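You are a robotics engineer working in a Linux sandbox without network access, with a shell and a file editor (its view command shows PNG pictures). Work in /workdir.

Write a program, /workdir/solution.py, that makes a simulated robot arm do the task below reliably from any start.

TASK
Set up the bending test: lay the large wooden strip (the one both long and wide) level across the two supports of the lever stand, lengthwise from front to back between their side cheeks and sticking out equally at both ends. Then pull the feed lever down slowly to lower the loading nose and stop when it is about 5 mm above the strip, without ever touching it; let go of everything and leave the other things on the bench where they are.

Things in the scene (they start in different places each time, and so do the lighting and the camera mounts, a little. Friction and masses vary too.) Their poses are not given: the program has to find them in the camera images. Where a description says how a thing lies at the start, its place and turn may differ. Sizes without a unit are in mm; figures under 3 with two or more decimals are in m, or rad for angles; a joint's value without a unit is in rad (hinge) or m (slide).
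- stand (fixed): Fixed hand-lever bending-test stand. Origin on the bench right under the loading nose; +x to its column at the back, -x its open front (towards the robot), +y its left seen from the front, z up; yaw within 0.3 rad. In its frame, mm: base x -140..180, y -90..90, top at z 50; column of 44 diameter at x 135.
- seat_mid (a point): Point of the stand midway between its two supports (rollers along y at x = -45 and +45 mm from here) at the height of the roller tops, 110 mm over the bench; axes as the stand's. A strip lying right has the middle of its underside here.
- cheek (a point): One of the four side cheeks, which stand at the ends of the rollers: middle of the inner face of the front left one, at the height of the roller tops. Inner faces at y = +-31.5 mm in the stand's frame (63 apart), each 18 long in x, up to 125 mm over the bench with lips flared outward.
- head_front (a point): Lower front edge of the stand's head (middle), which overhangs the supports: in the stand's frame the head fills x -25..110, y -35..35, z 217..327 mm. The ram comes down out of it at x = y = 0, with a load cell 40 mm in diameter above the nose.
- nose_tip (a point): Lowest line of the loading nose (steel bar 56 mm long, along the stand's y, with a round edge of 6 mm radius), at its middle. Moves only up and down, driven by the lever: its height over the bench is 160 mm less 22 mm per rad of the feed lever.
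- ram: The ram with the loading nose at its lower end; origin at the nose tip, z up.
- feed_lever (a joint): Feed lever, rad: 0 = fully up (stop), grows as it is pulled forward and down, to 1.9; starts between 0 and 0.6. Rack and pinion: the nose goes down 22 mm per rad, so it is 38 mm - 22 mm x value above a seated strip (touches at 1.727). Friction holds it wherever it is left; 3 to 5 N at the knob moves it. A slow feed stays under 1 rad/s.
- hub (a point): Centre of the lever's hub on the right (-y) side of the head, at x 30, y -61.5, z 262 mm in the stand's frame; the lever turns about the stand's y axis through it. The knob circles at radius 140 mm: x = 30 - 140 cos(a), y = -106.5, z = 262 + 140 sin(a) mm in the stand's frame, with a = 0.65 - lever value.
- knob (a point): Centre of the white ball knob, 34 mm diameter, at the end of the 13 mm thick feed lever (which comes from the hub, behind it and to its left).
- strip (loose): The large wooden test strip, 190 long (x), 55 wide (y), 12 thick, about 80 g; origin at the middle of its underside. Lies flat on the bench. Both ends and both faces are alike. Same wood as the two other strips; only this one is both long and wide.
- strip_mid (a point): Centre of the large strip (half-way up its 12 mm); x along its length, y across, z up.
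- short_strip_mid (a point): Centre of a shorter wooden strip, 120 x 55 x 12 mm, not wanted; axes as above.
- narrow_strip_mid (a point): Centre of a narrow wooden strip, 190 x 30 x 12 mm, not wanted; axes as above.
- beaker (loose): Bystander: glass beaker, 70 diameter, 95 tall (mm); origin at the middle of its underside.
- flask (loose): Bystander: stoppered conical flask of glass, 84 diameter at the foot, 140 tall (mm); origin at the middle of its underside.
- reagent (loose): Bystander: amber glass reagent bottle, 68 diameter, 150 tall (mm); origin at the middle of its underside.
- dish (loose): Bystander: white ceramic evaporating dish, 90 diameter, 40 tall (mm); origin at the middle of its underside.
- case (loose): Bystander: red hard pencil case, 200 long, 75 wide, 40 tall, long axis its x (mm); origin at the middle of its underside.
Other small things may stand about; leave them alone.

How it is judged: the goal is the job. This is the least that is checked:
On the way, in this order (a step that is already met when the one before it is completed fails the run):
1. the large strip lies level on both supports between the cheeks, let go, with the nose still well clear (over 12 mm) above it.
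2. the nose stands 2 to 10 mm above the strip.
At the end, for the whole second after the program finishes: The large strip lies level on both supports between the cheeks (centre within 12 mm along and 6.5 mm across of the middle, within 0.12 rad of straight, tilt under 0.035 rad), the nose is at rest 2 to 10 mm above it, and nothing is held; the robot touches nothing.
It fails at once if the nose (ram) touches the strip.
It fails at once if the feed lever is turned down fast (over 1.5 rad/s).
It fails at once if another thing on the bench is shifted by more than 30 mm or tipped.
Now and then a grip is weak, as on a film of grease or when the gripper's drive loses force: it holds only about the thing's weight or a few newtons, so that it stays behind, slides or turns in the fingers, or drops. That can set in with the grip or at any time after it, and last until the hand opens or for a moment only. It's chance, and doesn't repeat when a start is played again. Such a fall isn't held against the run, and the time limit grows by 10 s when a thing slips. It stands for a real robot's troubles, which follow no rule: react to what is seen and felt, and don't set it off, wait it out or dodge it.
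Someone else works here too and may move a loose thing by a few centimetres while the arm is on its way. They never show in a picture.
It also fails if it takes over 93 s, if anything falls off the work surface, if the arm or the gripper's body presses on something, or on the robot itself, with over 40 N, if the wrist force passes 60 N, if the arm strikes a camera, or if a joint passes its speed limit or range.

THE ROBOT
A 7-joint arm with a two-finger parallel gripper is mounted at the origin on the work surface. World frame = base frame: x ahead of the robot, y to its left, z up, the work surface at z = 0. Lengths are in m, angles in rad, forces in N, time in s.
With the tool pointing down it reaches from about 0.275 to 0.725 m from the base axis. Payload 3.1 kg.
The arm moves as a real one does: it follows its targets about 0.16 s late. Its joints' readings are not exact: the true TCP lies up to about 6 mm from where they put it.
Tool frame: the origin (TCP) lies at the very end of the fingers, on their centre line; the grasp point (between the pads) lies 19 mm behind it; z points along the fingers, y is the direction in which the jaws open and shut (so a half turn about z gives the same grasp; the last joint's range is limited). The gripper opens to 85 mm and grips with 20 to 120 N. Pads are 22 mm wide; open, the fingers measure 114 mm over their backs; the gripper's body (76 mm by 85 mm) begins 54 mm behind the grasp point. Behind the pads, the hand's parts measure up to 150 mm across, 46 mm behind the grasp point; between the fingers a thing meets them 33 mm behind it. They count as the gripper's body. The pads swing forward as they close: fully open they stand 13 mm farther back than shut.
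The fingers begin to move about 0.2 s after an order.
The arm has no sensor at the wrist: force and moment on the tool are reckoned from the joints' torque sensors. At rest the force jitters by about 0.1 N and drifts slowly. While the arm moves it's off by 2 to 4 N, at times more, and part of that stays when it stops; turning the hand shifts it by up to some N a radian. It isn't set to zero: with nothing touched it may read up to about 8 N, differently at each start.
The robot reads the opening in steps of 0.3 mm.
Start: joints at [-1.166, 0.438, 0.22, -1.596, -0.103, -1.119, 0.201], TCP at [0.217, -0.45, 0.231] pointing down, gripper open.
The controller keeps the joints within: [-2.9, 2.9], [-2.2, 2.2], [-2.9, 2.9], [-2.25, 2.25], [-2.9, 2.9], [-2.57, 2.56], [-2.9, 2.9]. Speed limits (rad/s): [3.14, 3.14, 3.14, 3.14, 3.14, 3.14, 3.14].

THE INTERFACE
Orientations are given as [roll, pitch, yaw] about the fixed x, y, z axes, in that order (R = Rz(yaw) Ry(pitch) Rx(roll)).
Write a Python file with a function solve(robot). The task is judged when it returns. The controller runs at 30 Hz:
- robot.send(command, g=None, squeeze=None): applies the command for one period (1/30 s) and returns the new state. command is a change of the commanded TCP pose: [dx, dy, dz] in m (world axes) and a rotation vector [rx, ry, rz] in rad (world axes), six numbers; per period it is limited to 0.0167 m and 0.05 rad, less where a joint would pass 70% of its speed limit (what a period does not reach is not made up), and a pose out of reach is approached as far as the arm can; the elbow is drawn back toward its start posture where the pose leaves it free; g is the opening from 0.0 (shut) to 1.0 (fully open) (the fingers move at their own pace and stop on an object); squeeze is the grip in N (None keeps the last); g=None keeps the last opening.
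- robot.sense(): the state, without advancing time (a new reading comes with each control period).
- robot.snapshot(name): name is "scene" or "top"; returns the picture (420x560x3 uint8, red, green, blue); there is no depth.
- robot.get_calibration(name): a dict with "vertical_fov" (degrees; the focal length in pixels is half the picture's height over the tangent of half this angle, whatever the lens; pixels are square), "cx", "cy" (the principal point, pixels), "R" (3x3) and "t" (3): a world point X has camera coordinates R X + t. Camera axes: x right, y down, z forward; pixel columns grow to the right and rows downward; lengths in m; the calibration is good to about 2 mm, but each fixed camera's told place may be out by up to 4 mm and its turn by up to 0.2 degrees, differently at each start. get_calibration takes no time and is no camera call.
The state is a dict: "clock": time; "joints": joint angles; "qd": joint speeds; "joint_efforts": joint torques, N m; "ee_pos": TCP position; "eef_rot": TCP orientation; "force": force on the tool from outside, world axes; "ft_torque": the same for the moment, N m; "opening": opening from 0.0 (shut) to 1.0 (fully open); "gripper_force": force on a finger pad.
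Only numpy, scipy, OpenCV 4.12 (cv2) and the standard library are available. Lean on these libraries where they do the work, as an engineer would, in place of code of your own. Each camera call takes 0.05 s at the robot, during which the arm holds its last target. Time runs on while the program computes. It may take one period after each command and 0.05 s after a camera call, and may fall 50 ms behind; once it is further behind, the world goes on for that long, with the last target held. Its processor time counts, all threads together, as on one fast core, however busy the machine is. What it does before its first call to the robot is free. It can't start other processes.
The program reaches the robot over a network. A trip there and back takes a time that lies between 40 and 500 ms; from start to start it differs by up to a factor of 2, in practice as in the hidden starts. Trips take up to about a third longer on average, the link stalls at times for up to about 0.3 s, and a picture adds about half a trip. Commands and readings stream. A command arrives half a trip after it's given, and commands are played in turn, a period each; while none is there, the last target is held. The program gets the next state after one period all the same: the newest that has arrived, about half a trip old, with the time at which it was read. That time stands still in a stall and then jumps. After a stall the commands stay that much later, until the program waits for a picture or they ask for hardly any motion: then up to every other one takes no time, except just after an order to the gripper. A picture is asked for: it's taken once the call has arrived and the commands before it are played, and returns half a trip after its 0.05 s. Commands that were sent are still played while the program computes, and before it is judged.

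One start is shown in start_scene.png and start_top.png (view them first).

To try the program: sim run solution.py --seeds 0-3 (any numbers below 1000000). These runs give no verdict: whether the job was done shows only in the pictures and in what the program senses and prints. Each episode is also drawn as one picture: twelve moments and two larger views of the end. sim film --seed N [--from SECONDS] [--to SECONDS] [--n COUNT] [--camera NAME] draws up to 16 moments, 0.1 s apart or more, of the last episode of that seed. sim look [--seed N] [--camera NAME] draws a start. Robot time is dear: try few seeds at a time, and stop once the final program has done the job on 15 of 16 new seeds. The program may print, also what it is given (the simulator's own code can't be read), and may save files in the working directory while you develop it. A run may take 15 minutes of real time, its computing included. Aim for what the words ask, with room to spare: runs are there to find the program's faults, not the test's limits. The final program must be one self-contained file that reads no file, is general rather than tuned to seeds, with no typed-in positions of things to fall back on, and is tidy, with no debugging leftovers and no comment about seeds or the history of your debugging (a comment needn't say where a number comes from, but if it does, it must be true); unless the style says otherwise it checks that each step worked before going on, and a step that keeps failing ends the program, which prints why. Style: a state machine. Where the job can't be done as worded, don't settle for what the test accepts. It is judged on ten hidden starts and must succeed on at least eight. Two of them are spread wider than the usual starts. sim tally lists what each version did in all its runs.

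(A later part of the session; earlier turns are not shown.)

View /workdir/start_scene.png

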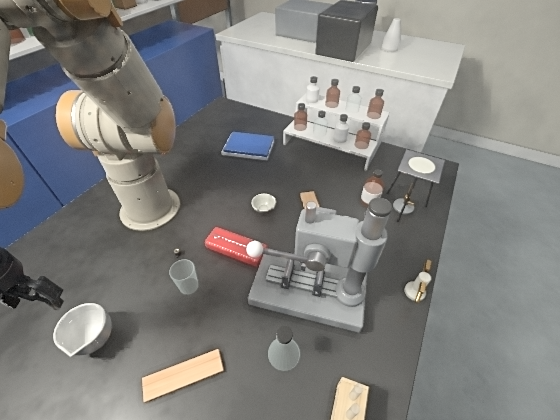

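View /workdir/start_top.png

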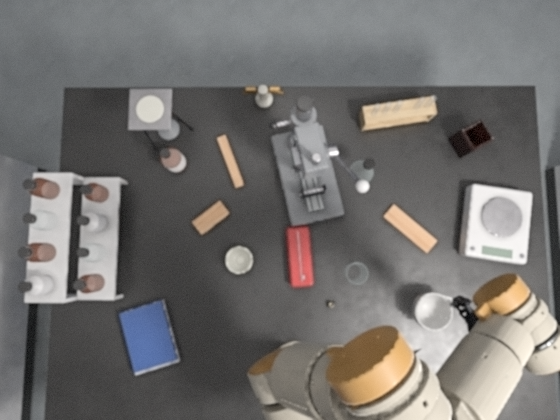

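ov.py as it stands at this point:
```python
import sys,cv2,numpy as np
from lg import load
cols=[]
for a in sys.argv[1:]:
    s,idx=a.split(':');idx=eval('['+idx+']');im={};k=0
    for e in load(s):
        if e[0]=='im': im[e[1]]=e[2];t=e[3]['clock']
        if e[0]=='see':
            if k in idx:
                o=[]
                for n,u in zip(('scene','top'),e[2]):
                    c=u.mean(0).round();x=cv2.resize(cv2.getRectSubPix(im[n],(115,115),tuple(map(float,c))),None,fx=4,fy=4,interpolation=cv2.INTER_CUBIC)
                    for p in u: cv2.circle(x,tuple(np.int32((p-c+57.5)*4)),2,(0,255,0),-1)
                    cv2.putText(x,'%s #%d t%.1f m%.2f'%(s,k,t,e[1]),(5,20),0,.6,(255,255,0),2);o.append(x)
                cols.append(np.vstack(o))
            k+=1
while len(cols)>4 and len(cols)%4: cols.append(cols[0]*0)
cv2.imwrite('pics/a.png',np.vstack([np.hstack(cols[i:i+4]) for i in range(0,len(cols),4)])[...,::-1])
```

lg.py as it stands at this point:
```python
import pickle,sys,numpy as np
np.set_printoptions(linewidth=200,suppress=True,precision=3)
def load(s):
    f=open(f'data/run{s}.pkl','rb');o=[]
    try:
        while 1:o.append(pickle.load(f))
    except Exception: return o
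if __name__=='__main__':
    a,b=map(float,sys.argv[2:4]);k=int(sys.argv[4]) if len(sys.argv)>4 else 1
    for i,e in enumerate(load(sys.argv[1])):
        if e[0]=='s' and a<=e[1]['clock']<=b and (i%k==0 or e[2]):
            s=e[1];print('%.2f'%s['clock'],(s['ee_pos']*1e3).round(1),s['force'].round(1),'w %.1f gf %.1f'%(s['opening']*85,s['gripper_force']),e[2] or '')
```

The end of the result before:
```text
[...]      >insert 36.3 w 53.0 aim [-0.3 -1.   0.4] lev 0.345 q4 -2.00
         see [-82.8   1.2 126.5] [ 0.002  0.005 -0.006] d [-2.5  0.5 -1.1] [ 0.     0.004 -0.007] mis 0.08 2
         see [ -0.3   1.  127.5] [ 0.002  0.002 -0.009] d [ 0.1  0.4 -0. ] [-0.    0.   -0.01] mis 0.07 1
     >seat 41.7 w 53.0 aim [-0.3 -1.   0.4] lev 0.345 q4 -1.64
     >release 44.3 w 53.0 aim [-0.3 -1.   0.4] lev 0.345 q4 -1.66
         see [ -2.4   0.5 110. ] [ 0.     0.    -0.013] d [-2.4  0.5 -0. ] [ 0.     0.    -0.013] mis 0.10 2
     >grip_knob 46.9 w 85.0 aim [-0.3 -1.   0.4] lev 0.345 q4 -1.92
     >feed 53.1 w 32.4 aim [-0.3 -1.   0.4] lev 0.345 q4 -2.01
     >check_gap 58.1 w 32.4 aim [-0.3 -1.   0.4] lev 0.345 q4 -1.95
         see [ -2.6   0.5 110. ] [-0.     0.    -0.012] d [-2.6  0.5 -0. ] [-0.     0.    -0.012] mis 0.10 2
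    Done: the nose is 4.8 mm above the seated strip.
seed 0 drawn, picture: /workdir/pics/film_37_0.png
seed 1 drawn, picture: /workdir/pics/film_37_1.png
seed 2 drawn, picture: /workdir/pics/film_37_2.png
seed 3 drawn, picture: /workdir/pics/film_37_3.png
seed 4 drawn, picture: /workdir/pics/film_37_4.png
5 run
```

```bash
cd /workdir; grep upsets last.log | cut -c80-; cp data/run1.pkl old/inj1.pkl; python ov.py 1:11 2:24,49 3:28; python lg.py 3 12.6 14.6 4; echo; python lg.py 2 35.6 37.2 4; echo; python lg.py 2 51.3 61.5 15; echo;python lg.py 1 36.5 38 4
```

View /workdir/pics/a.png

```text
rist_N': 15.59, 'joint_speed': 0.7}; upsets: ['strip was moved 19 mm at 4.6 s']
rist_N': 12.99, 'joint_speed': 0.35}; upsets: ['strip was moved 25 mm at 2.2 s']
12.63 [ 475.1 -352.5    0.5] [-0.4  0.6 -0.7] w 70.5 gf 0.0 
12.77 [ 475.  -353.2    1.2] [-1.3  2.8  0.9] w 53.0 gf 63.0 
12.90 [ 474.8 -353.4    1.1] [-1.3 -0.1  5.9] w 53.0 gf 63.3 
12.99 [ 474.7 -353.4    1.1] [-0.6  0.2  3.8] w 53.0 gf 63.4 
13.17 [ 474.3 -353.2    0.9] [-0.7  1.  -0.2] w 54.5 gf 5.9 
13.30 [ 474.3 -352.9    0.8] [-0.7  1.  -0.5] w 54.5 gf 5.6 
13.40 [ 474.4 -352.7    0.8] [-0.7  0.9 -0.6] w 54.5 gf 5.6 
13.53 [ 474.2 -352.4    0.8] [-0.5  1.1 -0.6] w 54.5 gf 5.6 
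13.67 [ 473.7 -351.8    0.8] [ 0.1  1.  -0.4] w 54.5 gf 5.7 
13.79 [ 472.9 -351.3    5. ] [-0.8  1.  -0.3] w 54.5 gf 5.5 
13.92 [ 472.6 -352.    15.7] [-0.5  1.  -0.6] w 54.5 gf 4.8 
14.06 [ 474.4 -350.7   32. ] [-1.1  1.1 -0.3] w 54.5 gf 5.8 
14.20 [ 475.8 -351.3   47.7] [ 0.1  1.5 -0.3] w 49.0 gf 62.0 
14.33 [ 475.1 -352.5   56.6] [-0.2  1.  -0.4] w 48.4 gf 61.8 
14.47 [ 474.7 -352.7   58.8] [ 0.1  0.2 -0.9] w 48.4 gf 61.8 
14.50 [ 474.5 -352.6   58.7] [ 0.   0.3 -1.3] w 48.4 gf 61.8 {'g': 1.0, 'squeeze': None}
14.53 [ 474.3 -352.5   58.6] [-0.3  0.5 -1.2] w 48.4 gf 61.8 

35.67 [411.7  75.3  48.6] [ 0.  -0.9 -4.9] w 85.0 gf 0.0 
35.80 [411.7  75.3  48.7] [ 0.3 -0.9 -5. ] w 71.7 gf 0.0 
35.93 [411.7  75.2  48.9] [-11.6   4.5  26.7] w 52.6 gf 49.8 
36.07 [411.7  75.   49.3] [-4.5 -0.2  5.8] w 51.7 gf 60.4 
36.20 [411.8  75.2  49.1] [ 0.  -0.9 -5. ] w 54.5 gf 6.9 
36.34 [411.9  75.2  49.1] [-0.1 -0.8 -4.8] w 54.5 gf 3.2 
36.57 [411.8  75.2  49.1] [-0.1 -1.  -4.5] w 54.5 gf 3.2 
36.71 [411.8  75.2  49.1] [ 0.1 -1.2 -4.6] w 54.5 gf 3.2 
36.83 [411.2  75.5  51. ] [ 0.1 -0.7 -5.6] w 54.5 gf 3.4 
36.97 [411.4  75.1  59.4] [-0.3 -0.5 -4.6] w 35.1 gf 0.0 
37.10 [412.8  75.8  71.3] [ 0.2 -0.  -3.1] w 13.9 gf 0.0 

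51.38 [420.3 107.6  38.2] [ 0.6  0.7 -4.7] w 83.5 gf 0.0 
51.88 [420.4 107.5  38.5] [-1.   2.2 -0.7] w 52.6 gf 61.9 
52.35 [419.5 107.5  44.1] [ 0.3  0.8 -5.7] w 52.6 gf 62.7 
52.86 [420.  107.5  92.8] [-0.9 -1.1 -5.1] w 52.6 gf 62.7 
53.64 [421.  109.   98.7] [-1.1 -0.5 -6. ] w 52.6 gf 62.7 
54.15 [417.4 105.4 134. ] [-2.5  0.9 -5.4] w 52.6 gf 62.7 
54.65 [429.5  57.  170.7] [-0.5 -1.7 -4.7] w 52.6 gf 62.7 
55.14 [432.4  58.5 169.6] [-1.5 -1.3 -4.3] w 52.6 gf 62.7 
55.86 [433.3  57.7 169.9] [-1.  -0.8 -3.7] w 52.6 gf 62.7 
56.40 [434.6  56.3 164. ] [-1.2 -0.7 -4.8] w 52.6 gf 62.7 
56.91 [433.5  53.2 137.8] [ 0.  -0.8 -5.8] w 52.6 gf 62.7 
57.77 [433.6  52.5 132.2] [-0.3 -0.8 -5. ] w 52.0 gf 18.0 
58.27 [442.1  50.4 131.7] [-1.4  0.1 -5.2] w 52.0 gf 18.0 
58.77 [476.6  41.7 132. ] [-1.2 -0.1 -4.4] w 52.0 gf 18.0 
59.62 [489.   38.9 132. ] [-0.7  0.4 -4.2] w 52.0 gf 18.0 
60.12 [480.2  39.9 130.8] [-1.1  0.7 -5.2] w 52.0 gf 18.2 
60.62 [443.8  49.8 133.1] [-0.5 -0.6 -4.4] w 52.0 gf 18.1 
61.12 [432.1  54.  159.4] [-2.1 -1.9 -4.1] w 28.1 gf 0.0 
61.42 [432.3  56.6 163.9] [-0.  -1.4 -3.8] w 0.0 gf 0.0 {'g': 1.0, 'squeeze': None}

36.56 [415.6 302.1   0.3] [-2.2  1.4  0.7] w 67.2 gf 0.3 
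36.70 [416.3 302.2   0.9] [-1.8  1.5  1.1] w 53.0 gf 62.2 
36.83 [416.2 302.3   0.9] [-2.1  0.8  3.7] w 53.0 gf 65.8 
36.96 [415.4 302.3   0.6] [-2.1  1.2  1. ] w 54.8 gf 3.2 
37.10 [415.6 302.3   0.8] [-2.3  1.1  1.1] w 54.8 gf 3.1 
37.33 [415.8 302.4   0.9] [-2.3  1.   0.9] w 54.8 gf 3.0 
37.46 [415.7 302.2   1. ] [-1.5  1.3  1.1] w 54.8 gf 3.0 
37.60 [414.4 301.2   3.5] [-2.2  1.  -0.1] w 54.8 gf 2.6 
37.73 [414.8 301.5  14.1] [-1.2  1.9 -0.5] w 49.6 gf 0.0 
37.87 [415.6 302.1  29.2] [-1.9  1.8 -0.7] w 29.0 gf 0.0 
37.99 [416.9 303.1  37. ] [-0.7  2.6 -0.1] w 9.1 gf 0.0
```

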